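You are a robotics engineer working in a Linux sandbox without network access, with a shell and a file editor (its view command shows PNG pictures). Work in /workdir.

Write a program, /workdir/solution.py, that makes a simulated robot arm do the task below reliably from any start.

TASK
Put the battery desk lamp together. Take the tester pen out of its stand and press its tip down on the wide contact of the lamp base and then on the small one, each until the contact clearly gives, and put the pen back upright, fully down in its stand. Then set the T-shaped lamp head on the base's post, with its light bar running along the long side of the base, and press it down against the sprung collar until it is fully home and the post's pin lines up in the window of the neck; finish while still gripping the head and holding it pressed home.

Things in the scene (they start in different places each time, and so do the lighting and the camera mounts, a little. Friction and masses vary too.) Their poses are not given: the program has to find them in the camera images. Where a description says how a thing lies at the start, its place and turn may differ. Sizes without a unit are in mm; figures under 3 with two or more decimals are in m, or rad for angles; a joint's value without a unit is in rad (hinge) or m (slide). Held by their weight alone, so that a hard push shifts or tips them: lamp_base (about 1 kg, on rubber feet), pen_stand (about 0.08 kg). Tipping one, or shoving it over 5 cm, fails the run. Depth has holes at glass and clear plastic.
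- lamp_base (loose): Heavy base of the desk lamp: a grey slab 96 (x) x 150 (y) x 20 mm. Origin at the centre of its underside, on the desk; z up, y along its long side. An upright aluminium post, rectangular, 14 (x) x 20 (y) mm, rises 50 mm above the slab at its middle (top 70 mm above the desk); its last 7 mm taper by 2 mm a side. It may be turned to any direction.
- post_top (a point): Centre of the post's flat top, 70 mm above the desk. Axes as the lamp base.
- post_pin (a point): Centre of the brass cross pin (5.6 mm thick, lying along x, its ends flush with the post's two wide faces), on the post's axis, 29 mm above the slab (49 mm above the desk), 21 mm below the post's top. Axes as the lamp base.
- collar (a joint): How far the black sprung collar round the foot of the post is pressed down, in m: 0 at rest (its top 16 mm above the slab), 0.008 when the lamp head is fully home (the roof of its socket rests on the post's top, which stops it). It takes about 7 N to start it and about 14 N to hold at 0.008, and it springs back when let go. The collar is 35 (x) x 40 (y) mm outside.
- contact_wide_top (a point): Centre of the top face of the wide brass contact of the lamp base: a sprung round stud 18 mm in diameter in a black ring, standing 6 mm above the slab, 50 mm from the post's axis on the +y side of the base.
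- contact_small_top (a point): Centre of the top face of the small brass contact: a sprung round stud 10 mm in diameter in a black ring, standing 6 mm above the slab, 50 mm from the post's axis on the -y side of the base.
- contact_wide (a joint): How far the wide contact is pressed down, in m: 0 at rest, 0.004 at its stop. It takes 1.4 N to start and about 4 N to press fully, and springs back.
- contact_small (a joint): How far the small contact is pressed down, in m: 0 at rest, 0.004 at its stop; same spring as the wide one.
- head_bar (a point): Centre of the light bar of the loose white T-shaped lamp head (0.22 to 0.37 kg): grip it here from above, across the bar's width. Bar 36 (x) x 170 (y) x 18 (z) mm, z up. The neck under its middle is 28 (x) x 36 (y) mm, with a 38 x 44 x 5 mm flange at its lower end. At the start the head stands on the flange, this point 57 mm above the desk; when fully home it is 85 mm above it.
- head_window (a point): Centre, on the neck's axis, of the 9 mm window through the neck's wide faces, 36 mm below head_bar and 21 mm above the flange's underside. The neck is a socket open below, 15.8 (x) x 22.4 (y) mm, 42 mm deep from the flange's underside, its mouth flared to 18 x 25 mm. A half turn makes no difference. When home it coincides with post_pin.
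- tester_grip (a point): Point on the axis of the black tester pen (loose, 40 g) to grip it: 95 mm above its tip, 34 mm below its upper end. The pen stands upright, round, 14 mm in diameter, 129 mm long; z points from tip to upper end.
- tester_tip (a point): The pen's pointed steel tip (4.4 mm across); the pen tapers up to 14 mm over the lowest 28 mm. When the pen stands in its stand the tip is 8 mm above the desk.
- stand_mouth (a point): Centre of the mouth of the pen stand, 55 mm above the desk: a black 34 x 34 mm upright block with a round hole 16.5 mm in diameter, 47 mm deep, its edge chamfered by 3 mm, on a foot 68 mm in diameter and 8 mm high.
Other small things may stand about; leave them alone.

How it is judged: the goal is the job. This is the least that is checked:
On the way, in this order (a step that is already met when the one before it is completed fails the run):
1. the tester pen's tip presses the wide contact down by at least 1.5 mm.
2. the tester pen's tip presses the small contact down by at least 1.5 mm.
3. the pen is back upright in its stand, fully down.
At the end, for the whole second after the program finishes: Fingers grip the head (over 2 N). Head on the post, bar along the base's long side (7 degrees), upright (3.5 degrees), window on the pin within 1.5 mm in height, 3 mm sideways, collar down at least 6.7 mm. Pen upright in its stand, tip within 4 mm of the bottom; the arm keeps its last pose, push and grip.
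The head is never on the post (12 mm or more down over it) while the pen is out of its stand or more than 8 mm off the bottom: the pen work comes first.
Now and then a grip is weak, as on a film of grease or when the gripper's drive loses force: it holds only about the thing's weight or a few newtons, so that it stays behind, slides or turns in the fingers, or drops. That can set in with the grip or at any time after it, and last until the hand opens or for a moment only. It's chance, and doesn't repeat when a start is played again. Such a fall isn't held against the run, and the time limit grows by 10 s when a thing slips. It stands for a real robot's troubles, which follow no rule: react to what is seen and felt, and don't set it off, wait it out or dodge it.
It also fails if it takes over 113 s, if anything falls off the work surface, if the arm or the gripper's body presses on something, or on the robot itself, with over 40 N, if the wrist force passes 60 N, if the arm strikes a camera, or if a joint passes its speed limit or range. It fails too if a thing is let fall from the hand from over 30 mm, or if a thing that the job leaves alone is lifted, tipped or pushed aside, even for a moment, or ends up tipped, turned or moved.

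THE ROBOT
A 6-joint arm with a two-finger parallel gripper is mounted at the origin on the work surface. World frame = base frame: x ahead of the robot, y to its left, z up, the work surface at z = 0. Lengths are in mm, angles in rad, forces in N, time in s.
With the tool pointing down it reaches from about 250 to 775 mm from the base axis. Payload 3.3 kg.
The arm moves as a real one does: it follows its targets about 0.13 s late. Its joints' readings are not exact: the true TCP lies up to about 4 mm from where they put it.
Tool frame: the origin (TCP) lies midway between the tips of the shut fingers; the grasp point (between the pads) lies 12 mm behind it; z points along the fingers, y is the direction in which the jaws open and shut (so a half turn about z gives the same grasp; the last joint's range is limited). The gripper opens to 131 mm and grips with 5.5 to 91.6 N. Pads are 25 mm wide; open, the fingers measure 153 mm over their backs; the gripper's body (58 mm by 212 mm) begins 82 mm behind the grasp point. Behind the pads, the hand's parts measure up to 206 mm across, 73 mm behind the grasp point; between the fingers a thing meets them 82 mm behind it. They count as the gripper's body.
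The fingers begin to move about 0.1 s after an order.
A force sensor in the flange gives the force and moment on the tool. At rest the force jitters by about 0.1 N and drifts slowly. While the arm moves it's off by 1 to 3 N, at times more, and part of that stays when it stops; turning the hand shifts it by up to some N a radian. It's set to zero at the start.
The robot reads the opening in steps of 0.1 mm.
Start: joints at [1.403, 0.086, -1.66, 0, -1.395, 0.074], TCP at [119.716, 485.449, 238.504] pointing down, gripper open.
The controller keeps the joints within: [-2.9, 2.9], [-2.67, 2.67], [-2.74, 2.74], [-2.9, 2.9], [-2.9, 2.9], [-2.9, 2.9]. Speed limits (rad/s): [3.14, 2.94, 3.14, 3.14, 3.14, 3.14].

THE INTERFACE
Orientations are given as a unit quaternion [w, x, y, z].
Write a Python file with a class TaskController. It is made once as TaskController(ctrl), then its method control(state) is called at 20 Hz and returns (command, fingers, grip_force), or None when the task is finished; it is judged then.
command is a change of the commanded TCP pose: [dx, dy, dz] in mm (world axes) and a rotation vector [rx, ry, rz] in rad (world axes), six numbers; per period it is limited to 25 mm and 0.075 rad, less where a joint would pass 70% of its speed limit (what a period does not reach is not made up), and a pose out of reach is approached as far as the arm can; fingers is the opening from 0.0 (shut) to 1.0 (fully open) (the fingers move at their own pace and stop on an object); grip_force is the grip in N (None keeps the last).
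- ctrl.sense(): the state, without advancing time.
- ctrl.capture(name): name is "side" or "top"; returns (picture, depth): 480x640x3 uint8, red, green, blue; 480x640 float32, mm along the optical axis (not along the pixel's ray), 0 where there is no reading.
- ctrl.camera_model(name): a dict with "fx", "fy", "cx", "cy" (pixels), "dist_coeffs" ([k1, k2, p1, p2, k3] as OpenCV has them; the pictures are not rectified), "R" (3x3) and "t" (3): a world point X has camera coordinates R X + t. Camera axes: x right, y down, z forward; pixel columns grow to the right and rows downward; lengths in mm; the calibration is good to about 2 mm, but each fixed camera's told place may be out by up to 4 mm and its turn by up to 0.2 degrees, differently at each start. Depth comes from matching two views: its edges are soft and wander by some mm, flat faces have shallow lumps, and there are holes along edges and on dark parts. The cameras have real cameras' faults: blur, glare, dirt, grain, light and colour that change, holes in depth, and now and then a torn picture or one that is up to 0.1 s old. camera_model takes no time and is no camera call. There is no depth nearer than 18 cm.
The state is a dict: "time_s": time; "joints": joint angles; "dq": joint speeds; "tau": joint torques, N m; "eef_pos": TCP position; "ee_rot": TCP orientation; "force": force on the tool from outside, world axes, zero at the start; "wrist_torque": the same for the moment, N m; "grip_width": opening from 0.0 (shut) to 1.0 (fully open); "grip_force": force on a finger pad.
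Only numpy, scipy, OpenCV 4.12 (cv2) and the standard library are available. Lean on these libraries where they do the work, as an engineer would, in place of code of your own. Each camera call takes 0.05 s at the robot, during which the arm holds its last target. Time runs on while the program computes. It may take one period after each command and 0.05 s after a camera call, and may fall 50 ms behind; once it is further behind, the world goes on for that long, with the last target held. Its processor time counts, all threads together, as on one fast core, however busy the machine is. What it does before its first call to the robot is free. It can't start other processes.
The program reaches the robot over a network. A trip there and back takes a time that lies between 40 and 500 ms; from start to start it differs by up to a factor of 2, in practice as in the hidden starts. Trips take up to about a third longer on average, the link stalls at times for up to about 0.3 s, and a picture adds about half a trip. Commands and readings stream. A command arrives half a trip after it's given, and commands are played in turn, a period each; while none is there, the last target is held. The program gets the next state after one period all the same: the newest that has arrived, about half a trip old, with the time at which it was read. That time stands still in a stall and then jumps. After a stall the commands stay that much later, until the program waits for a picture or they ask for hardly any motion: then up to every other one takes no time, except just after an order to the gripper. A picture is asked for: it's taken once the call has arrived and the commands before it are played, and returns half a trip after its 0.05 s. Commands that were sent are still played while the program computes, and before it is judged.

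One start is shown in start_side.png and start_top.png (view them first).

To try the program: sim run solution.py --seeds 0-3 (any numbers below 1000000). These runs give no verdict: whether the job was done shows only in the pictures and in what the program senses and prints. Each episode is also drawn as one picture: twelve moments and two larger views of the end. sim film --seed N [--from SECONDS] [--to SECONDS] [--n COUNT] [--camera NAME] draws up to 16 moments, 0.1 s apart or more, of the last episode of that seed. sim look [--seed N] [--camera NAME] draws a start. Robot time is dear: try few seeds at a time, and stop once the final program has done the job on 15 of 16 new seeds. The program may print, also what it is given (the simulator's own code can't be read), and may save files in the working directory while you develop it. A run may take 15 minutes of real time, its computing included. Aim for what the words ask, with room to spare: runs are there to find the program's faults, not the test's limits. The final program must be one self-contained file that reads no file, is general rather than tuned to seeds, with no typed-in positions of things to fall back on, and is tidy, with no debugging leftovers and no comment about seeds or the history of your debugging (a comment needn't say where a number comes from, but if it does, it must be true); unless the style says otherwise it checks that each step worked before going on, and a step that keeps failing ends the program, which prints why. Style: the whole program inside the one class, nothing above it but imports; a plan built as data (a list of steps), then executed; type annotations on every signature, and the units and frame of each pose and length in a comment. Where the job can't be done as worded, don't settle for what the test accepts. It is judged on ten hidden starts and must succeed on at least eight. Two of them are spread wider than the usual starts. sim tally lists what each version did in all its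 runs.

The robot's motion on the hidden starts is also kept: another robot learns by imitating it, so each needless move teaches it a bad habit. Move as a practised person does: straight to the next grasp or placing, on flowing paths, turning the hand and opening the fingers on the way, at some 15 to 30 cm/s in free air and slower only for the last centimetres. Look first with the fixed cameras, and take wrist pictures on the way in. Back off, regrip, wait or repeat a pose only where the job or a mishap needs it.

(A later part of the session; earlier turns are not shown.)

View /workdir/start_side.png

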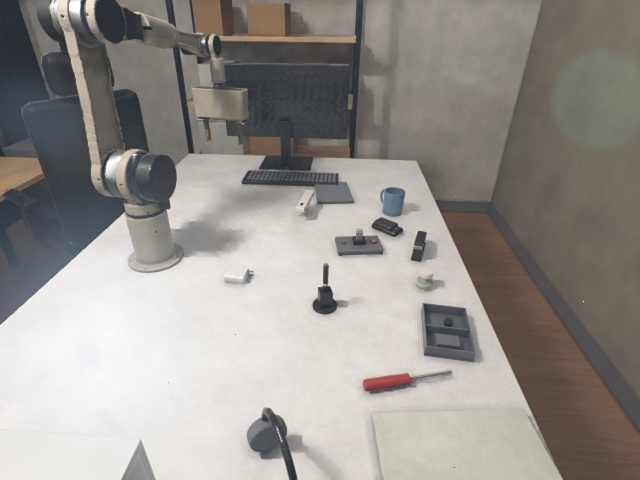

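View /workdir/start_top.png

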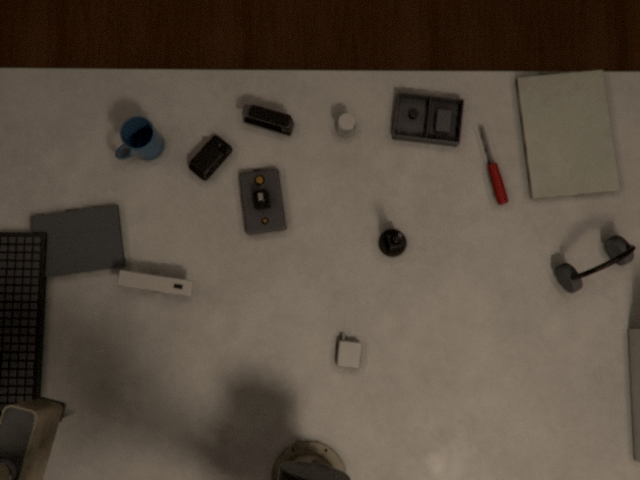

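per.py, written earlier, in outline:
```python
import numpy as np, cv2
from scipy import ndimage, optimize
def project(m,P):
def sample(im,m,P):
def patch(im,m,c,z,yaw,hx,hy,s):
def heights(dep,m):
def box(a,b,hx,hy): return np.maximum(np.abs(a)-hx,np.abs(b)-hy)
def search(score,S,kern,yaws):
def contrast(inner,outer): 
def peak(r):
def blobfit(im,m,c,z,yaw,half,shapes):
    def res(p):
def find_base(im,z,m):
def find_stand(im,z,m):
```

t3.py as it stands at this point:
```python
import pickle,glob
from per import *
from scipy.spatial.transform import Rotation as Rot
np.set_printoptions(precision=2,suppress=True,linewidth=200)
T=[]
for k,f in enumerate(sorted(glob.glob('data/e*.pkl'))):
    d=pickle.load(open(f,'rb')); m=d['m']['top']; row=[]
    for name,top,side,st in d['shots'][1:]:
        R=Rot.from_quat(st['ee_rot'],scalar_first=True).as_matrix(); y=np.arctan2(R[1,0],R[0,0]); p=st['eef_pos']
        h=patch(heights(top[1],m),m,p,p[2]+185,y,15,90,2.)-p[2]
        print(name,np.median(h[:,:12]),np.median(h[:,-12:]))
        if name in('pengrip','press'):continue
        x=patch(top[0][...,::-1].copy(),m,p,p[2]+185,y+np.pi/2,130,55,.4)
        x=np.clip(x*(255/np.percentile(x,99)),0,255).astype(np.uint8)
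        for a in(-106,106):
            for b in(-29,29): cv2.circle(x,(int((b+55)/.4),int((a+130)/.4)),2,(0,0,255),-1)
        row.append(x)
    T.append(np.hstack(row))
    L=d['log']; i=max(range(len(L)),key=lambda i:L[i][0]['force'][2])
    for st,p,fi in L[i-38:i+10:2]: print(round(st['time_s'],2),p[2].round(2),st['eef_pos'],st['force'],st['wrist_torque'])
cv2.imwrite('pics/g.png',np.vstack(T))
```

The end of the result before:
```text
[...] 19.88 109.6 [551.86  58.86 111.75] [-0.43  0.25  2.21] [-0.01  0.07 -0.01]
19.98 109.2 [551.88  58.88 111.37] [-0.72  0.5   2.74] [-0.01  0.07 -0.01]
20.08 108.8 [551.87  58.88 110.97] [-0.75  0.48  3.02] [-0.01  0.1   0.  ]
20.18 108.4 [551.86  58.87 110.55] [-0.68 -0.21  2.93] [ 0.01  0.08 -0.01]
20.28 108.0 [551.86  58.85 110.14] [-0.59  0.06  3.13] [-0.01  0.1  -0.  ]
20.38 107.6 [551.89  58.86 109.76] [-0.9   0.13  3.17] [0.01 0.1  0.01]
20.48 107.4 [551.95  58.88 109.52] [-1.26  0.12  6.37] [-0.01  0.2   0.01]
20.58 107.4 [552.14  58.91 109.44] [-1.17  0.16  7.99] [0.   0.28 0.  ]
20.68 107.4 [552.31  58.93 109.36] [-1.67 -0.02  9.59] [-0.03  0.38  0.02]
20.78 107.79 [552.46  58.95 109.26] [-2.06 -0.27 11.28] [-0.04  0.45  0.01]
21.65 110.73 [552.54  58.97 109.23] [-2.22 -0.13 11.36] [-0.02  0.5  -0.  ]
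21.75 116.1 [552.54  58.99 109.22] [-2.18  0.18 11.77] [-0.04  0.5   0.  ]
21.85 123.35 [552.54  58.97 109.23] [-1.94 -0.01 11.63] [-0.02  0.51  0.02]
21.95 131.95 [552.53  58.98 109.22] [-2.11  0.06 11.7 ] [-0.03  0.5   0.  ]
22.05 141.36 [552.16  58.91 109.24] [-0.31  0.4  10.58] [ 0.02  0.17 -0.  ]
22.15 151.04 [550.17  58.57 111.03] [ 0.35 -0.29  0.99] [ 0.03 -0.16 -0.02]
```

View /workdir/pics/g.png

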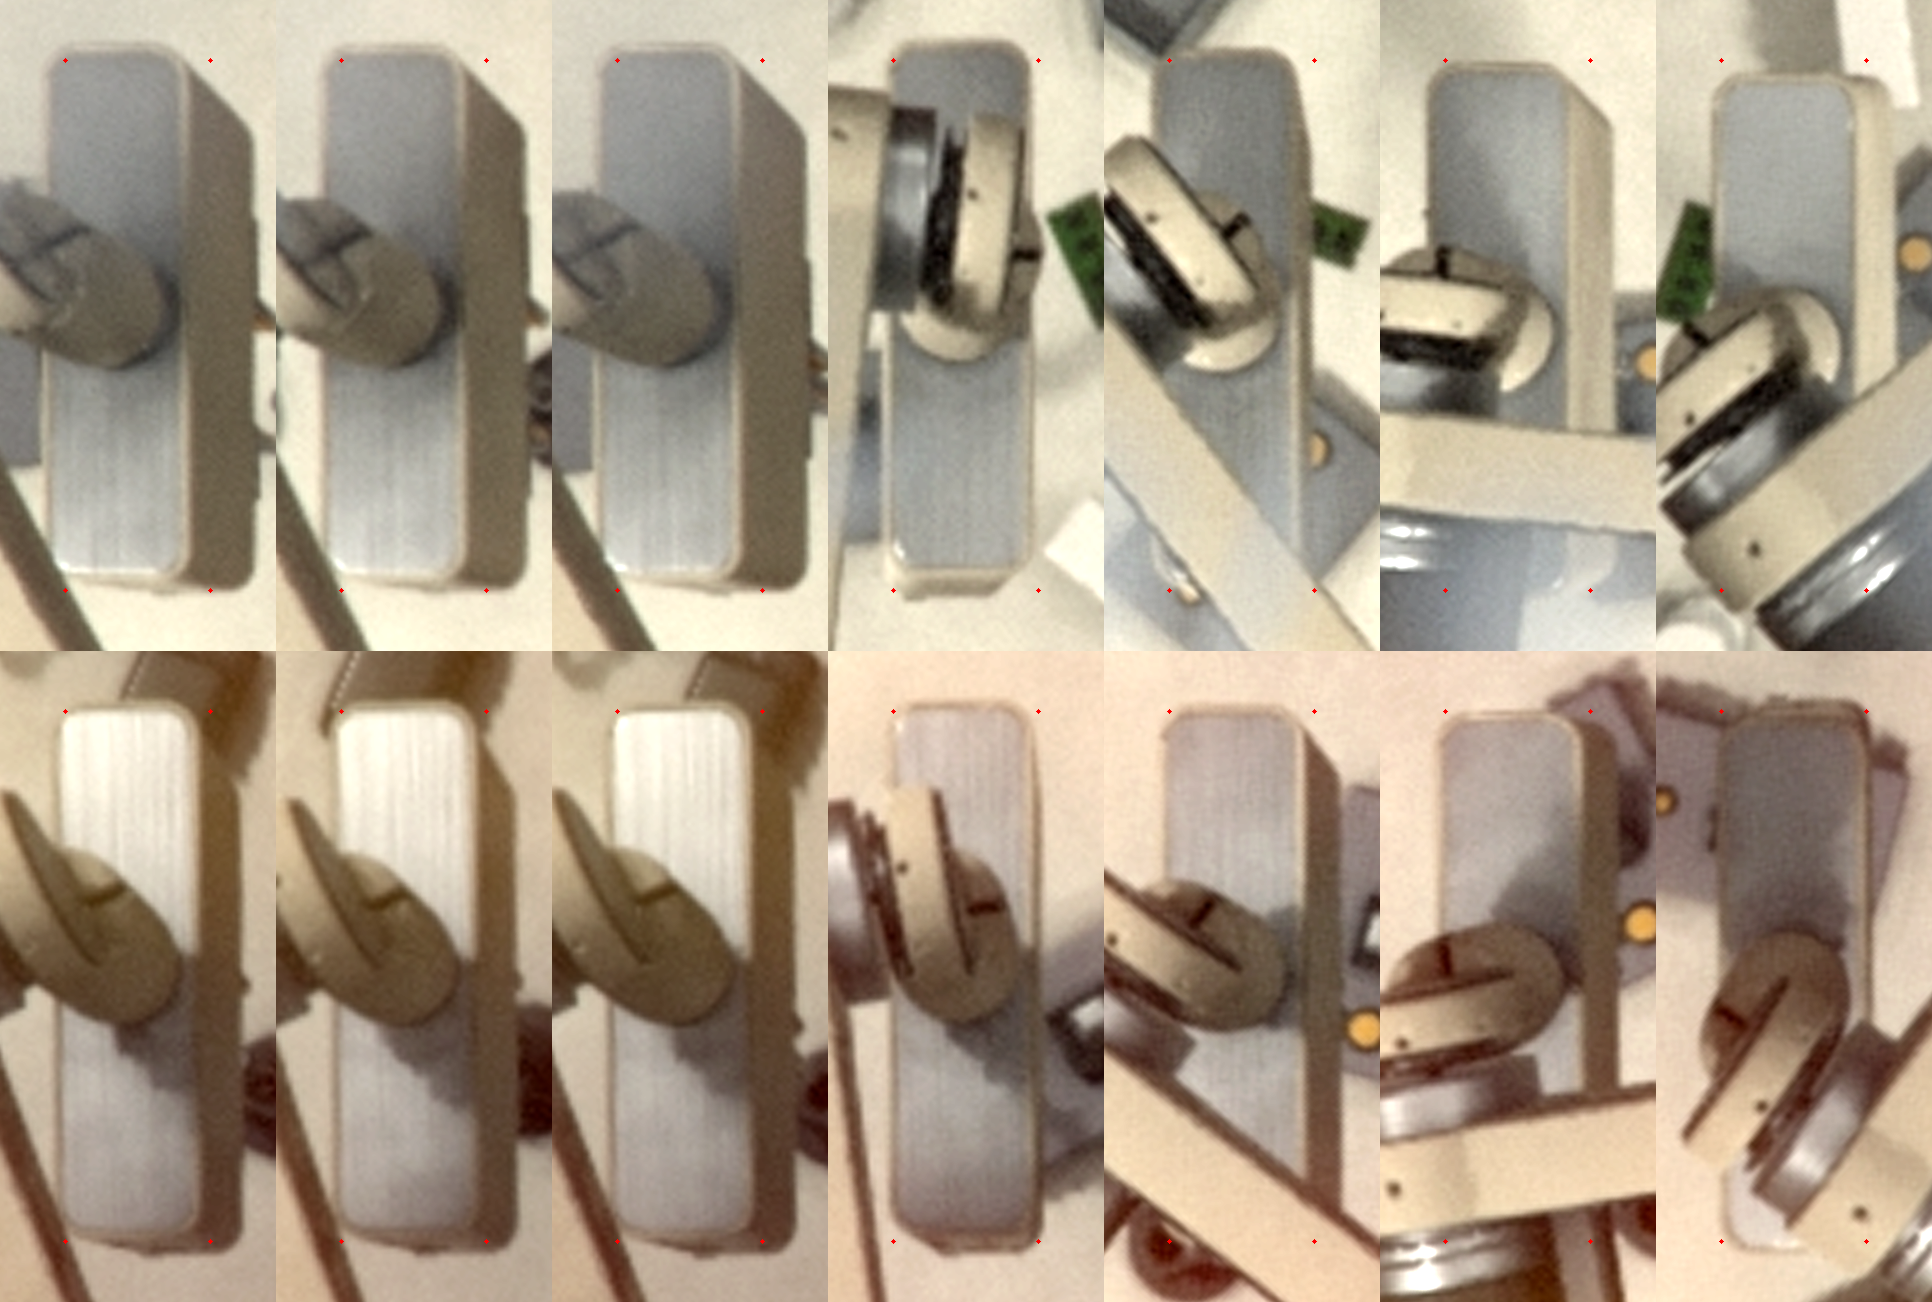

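```bash
cd /workdir; cat > hand.py <<'E'
from per import *
from scipy.spatial.transform import Rotation as Rot
def hand(im,dep,m,p,yaw,HT=201,rim=3.,W=29,L=106,sig=2.2,bot=96,dbg=False):
    z=heights(dep,m); cam=-m['R'].T@m['t']; top=p[2]+HT
    ax=np.array([np.cos(yaw),np.sin(yaw)]); ay=np.array([-ax[1],ax[0]])
    sh=np.arange(-13,13.01,.25); off=np.zeros(2); out=[]
    for n,t,half,stations in((ax,ay,W,[-85,-70,-55,55,70,85]),(ay,ax,L,[-12,0,12])):
        tot=np.zeros(len(sh)); cnt=[0,0]
        for k,sg in enumerate((-1,1)):
            e=p[:2]+sg*n*half
            skirt=((cam[:2]-e)@(sg*n))*(HT-bot)/(cam[2]-p[2]-bot)
            s=np.arange(-20,20+max(skirt,0),1.)
            steps=np.array([-rim,0]+([skirt] if skirt>2 else []))
            A=np.tanh((s[None,:,None]-sg*sh[:,None,None]-steps)/sig); A=np.concatenate([A,np.ones(A.shape[:2]+(1,)),np.broadcast_to(s[None,:,None],A.shape[:2]+(1,))],2)
            Q=np.linalg.qr(A)[0]
            for a in stations:
                P=e+(off@t)*t+s[:,None,None]*sg*n+(a+np.arange(-6,6.1,1.5))[None,:,None]*t; P=np.dstack([P,np.full(P.shape[:2],top)])
                h=sample(z,m,P)
                if np.mean(h[8:32]>top+30)>.1: continue
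                pr=sample(im,m,P).mean(1); pr-=pr.mean(0)
                res=(pr**2).sum()-((Q.transpose(0,2,1)@pr)**2).sum((1,2))
                c=np.log(res+.01*(pr**2).sum()+len(s)*3*.5); tot+=c-c.max(); cnt[k]+=1
        i=tot.argmin(); off=off+n*sh[i]; out+=[cnt,round(tot[i]/max(1,sum(cnt)),2)]
    return off,out
if __name__=='__main__':
  import pickle,glob,sys
  np.set_printoptions(precision=2,suppress=True,linewidth=200)
  D=[pickle.load(open(f,'rb')) for f in sorted(glob.glob('data/e*.pkl'))]
  def run(pr=False,**kw):
    sc=[];sd=[]
    for d in D:
      O=[]
      for name,top,side,st in d['shots'][1:]:
        R=Rot.from_quat(st['ee_rot'],scalar_first=True).as_matrix(); y=np.arctan2(R[1,0],R[0,0])
        o,q=hand(top[0].astype(np.float32),top[1],d['m']['top'],st['eef_pos'],y,**kw); sc.append([q[1],q[3]]);O.append(o)
        if pr:print(name,o,q)
      sd.append(np.std(O,0))
    print(kw,np.mean(sc,0),np.ravel(sd))
  run(True)
  for k,vs in dict(HT=[196,199,204,207],rim=[1.5,2,4],W=[28,28.5,29.5,30],L=[104,105,107],sig=[1.6,2.8],bot=[88,92,100]).items():
    for v in vs: run(**{k:v})
E
python3 hand.py
```

```text
penhover [4.5 5.5] [[6, 3], np.float64(-1.8), [3, 2], np.float64(-1.72)]
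penopen [4.25 5.75] [[6, 4], np.float64(-1.95), [3, 3], np.float64(-1.79)]
pengrip [4.25 6.  ] [[6, 3], np.float64(-1.89), [3, 2], np.float64(-2.0)]
penup [4.5  5.75] [[6, 3], np.float64(-1.93), [3, 2], np.float64(-1.68)]
wide [4.75 2.25] [[4, 3], np.float64(-1.22), [3, 3], np.float64(-2.18)]
press [4.25 1.75] [[4, 3], np.float64(-1.28), [3, 3], np.float64(-2.31)]
yaw [7.38 3.29] [[5, 1], np.float64(-1.68), [3, 0], np.float64(-1.86)]
yaw [5.75 3.75] [[3, 3], np.float64(-2.05), [3, 0], np.float64(-1.95)]
yaw [5.17 2.93] [[3, 3], np.float64(-1.52), [3, 0], np.float64(-1.52)]
penhover [-1.5   2.75] [[6, 1], np.float64(-2.09), [3, 2], np.float64(-2.09)]
penopen [-0.5  2.5] [[6, 1], np.float64(-2.14), [3, 2], np.float64(-2.02)]
pengrip [-1.    2.25] [[6, 1], np.float64(-2.16), [3, 3], np.float64(-2.1)]
penup [-1.5  2.5] [[6, 1], np.float64(-1.91), [3, 3], np.float64(-1.85)]
wide [-0.75 -2.  ] [[6, 1], np.float64(-1.35), [3, 3], np.float64(-2.01)]
press [-1.5 -2. ] [[6, 1], np.float64(-1.27), [3, 3], np.float64(-2.08)]
yaw [0.49 2.66] [[5, 3], np.float64(-2.06), [3, 0], np.float64(-2.5)]
yaw [ 1.75 -0.25] [[3, 3], np.float64(-1.5), [3, 0], np.float64(-1.78)]
yaw [-2.06 -7.93] [[3, 4], np.float64(-1.03), [3, 1], np.float64(-1.79)]
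{} [-1.71 -1.96] [0.97 1.57 1.12 3.38]
{'HT': 196} [-1.85 -2.07] [1.16 1.91 1.41 1.94]
{'HT': 199} [-1.78 -2.01] [1.03 1.68 1.06 3.32]
{'HT': 204} [-1.63 -1.94] [1.79 1.67 1.22 3.3 ]
{'HT': 207} [-1.53 -1.91] [2.52 1.58 1.75 3.37]
{'rim': 1.5} [-1.72 -1.91] [2.35 1.41 1.51 3.11]
{'rim': 2} [-1.73 -1.91] [1.83 1.41 1.33 3.27]
{'rim': 4} [-1.7  -2.02] [0.68 1.87 1.68 2.25]
{'W': 28} [-1.78 -1.95] [0.75 1.17 1.82 2.22]
{'W': 28.5} [-1.76 -1.96] [0.78 1.38 1.84 2.17]
{'W': 29.5} [-1.69 -1.96] [1.07 1.76 1.25 3.33]
{'W': 30} [-1.66 -1.97] [1.44 1.83 1.13 3.55]
{'L': 104} [-1.71 -2.  ] [1.83 1.97 1.   2.24]
{'L': 105} [-1.71 -2.1 ] [1.47 1.74 1.31 2.15]
{'L': 107} [-1.71 -1.96] [2.24 1.59 2.61 2.  ]
{'sig': 1.6} [-1.72 -1.87] [0.72 1.35 1.46 3.31]
{'sig': 2.8} [-1.66 -1.98] [0.54 2.07 0.68 3.59]
{'bot': 88} [-1.56 -1.93] [1.81 2.72 2.03 3.75]
{'bot': 92} [-1.64 -1.94] [1.02 1.94 1.17 3.53]
{'bot': 100} [-1.78 -1.99] [0.89 1.18 1.79 1.81]
```

```bash
cd /workdir; cat > t4.py <<'E'
from hand import *
import hand as Hm, pickle,glob
np.set_printoptions(precision=2,suppress=True,linewidth=200)
D=[pickle.load(open(f,'rb')) for f in sorted(glob.glob('data/e*.pkl'))]
items=[]
for d in D:
  for name,top,side,st in d['shots'][1:]:
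    if name in('pengrip','penup','press'):continue
    R=Rot.from_quat(st['ee_rot'],scalar_first=True).as_matrix(); y=np.arctan2(R[1,0],R[0,0])
    items.append((top[0].astype(np.float32),heights(top[1],d['m']['top']),d['m']['top'],st['eef_pos'],y))
Hm.heights=lambda z,m:z
def f(x,pr=False):
    kw=dict(zip(('HT','rim','W','L','sig','bot'),x)); s=0
    for it in items:
        o,q=hand(*it,**kw); s+=q[1]*2+q[3]
        if pr:print(o,q)
    return s/len(items)
x0=np.array([198,3,28.5,105,2.2,100.])
r=optimize.minimize(f,x0,method='Nelder-Mead',options=dict(maxfev=250,initial_simplex=np.vstack([x0,x0+np.diag([-5,-1,-1,-1,-.5,4])])))
print(r.x,r.fun); f(r.x,True)
E
time python3 t4.py
```

```text
[183.42   3.76  29.82 107.39   1.67  91.05] -6.094166666666667
[6.5  8.25] [[6, 3], np.float64(-2.01), [3, 2], np.float64(-2.01)]
[6.25 8.  ] [[6, 3], np.float64(-2.36), [3, 3], np.float64(-1.98)]
[7. 2.] [[4, 2], np.float64(-1.31), [3, 3], np.float64(-2.3)]
[ 3.9 -1. ] [[5, 0], np.float64(-1.96), [3, 0], np.float64(-2.13)]
[7.25 1.75] [[3, 3], np.float64(-2.56), [3, 0], np.float64(-1.96)]
[7.81 2.36] [[3, 3], np.float64(-1.74), [3, 0], np.float64(-1.55)]
[2.75 5.25] [[6, 1], np.float64(-2.48), [3, 2], np.float64(-2.47)]
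[2.75 4.5 ] [[6, 1], np.float64(-2.47), [3, 3], np.float64(-2.33)]
[3.  3.5] [[6, 0], np.float64(-1.75), [3, 3], np.float64(-2.52)]
[4.21 2.54] [[5, 3], np.float64(-2.32), [3, 0], np.float64(-2.39)]
[4.75 0.75] [[3, 3], np.float64(-1.74), [3, 0], np.float64(-1.81)]
[ 6.35 -1.15] [[3, 3], np.float64(-1.22), [3, 1], np.float64(-1.84)]

real	0m31.010s
user	0m30.926s
sys	0m0.632s
```

```bash
cd /workdir; cat > t5.py <<'E'
import pickle,glob
from per import *
np.set_printoptions(precision=1,suppress=True,linewidth=200)
T=[];U=[]
for k,f in enumerate(sorted(glob.glob('data/e*.pkl'))):
    d=pickle.load(open(f,'rb')); m=d['m']['side']; row=[];r2=[]
    for name,top,side,st in d['shots'][1:]:
        p=st['eef_pos']
        if name not in('penopen','wide'):continue
        zz,xx=np.mgrid[240:-100:-.4,-130:130:.55]
        x=sample(side[0][...,::-1].copy(),m,np.stack([p[0]+xx,p[1]-29+0*xx,p[2]+zz],-1))
        x=np.clip(x*(255/np.percentile(x,99)),0,255).astype(np.uint8)
        for z in(0,94,180,200): cv2.line(x,(0,int((240-z)/.4)),(60,int((240-z)/.4)),(0,0,255))
        row.append(x)
        x=patch(top[0][...,::-1].copy(),d['m']['top'],p,p[2]+201,np.pi,130,60,.254)[:,:473]
        r2.append(np.clip(x*(255/np.percentile(x,99)),0,255).astype(np.uint8))
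    T+=row;U+=r2
cv2.imwrite('pics/g.png',np.vstack([np.hstack(T),np.hstack(U)]))
E
python3 t5.py
```

View /workdir/pics/g.png

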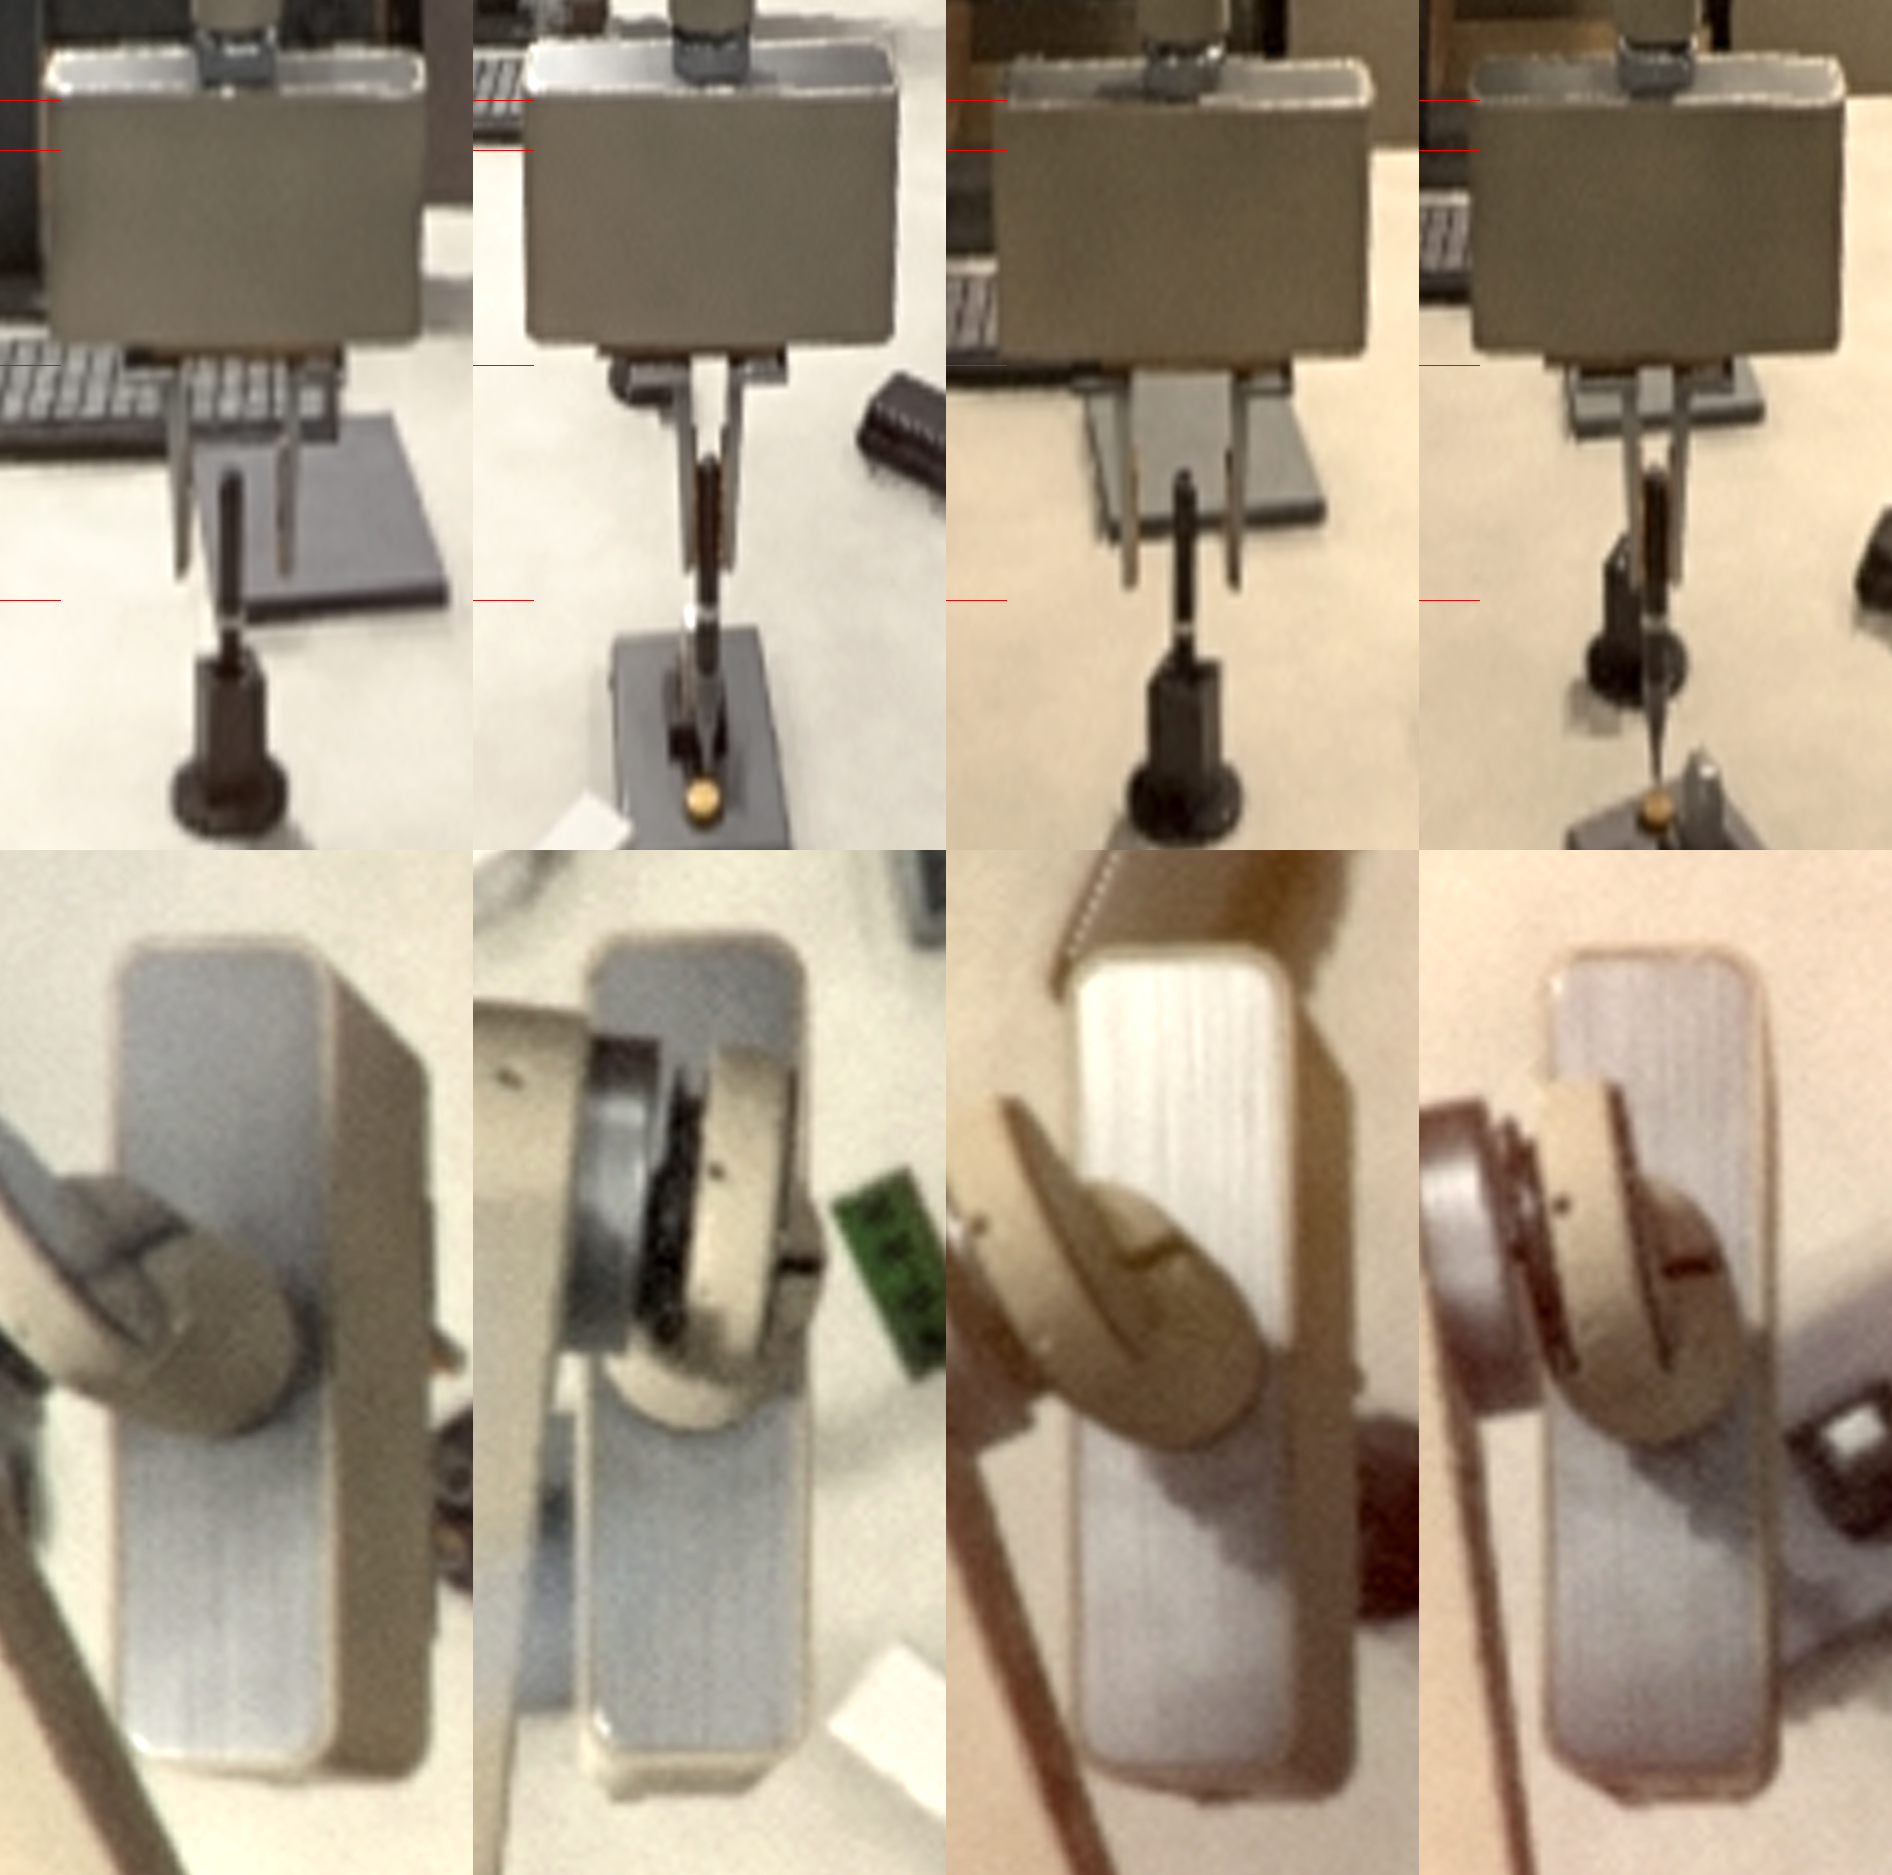

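```bash
cd /workdir; cat > t3.py <<'E'
import pickle,glob
from per import *
from scipy.spatial.transform import Rotation as Rot
T=[]
for k,f in enumerate(sorted(glob.glob('data/e*.pkl'))):
    d=pickle.load(open(f,'rb')); m=d['m']['top']; row=[]
    for name,top,side,st in d['shots'][1:]:
        R=Rot.from_quat(st['ee_rot'],scalar_first=True).as_matrix(); y=np.arctan2(R[1,0],R[0,0]); p=st['eef_pos']
        if name in('pengrip','press'):continue
        x=patch(top[0].astype(np.float32),m,p,p[2]+201,y+np.pi/2,130,55,.4)
        x=np.log((x[...,0]+x[...,1]*.5+10)/(x[...,2]*1.5+10)); a,b=np.percentile(x,[1,97])
        row.append(np.clip((x-a)/(b-a)*255,0,255).astype(np.uint8))
    T.append(np.hstack(row))
cv2.imwrite('pics/g.png',np.vstack(T))
E
python3 t3.py
```

View /workdir/pics/g.png

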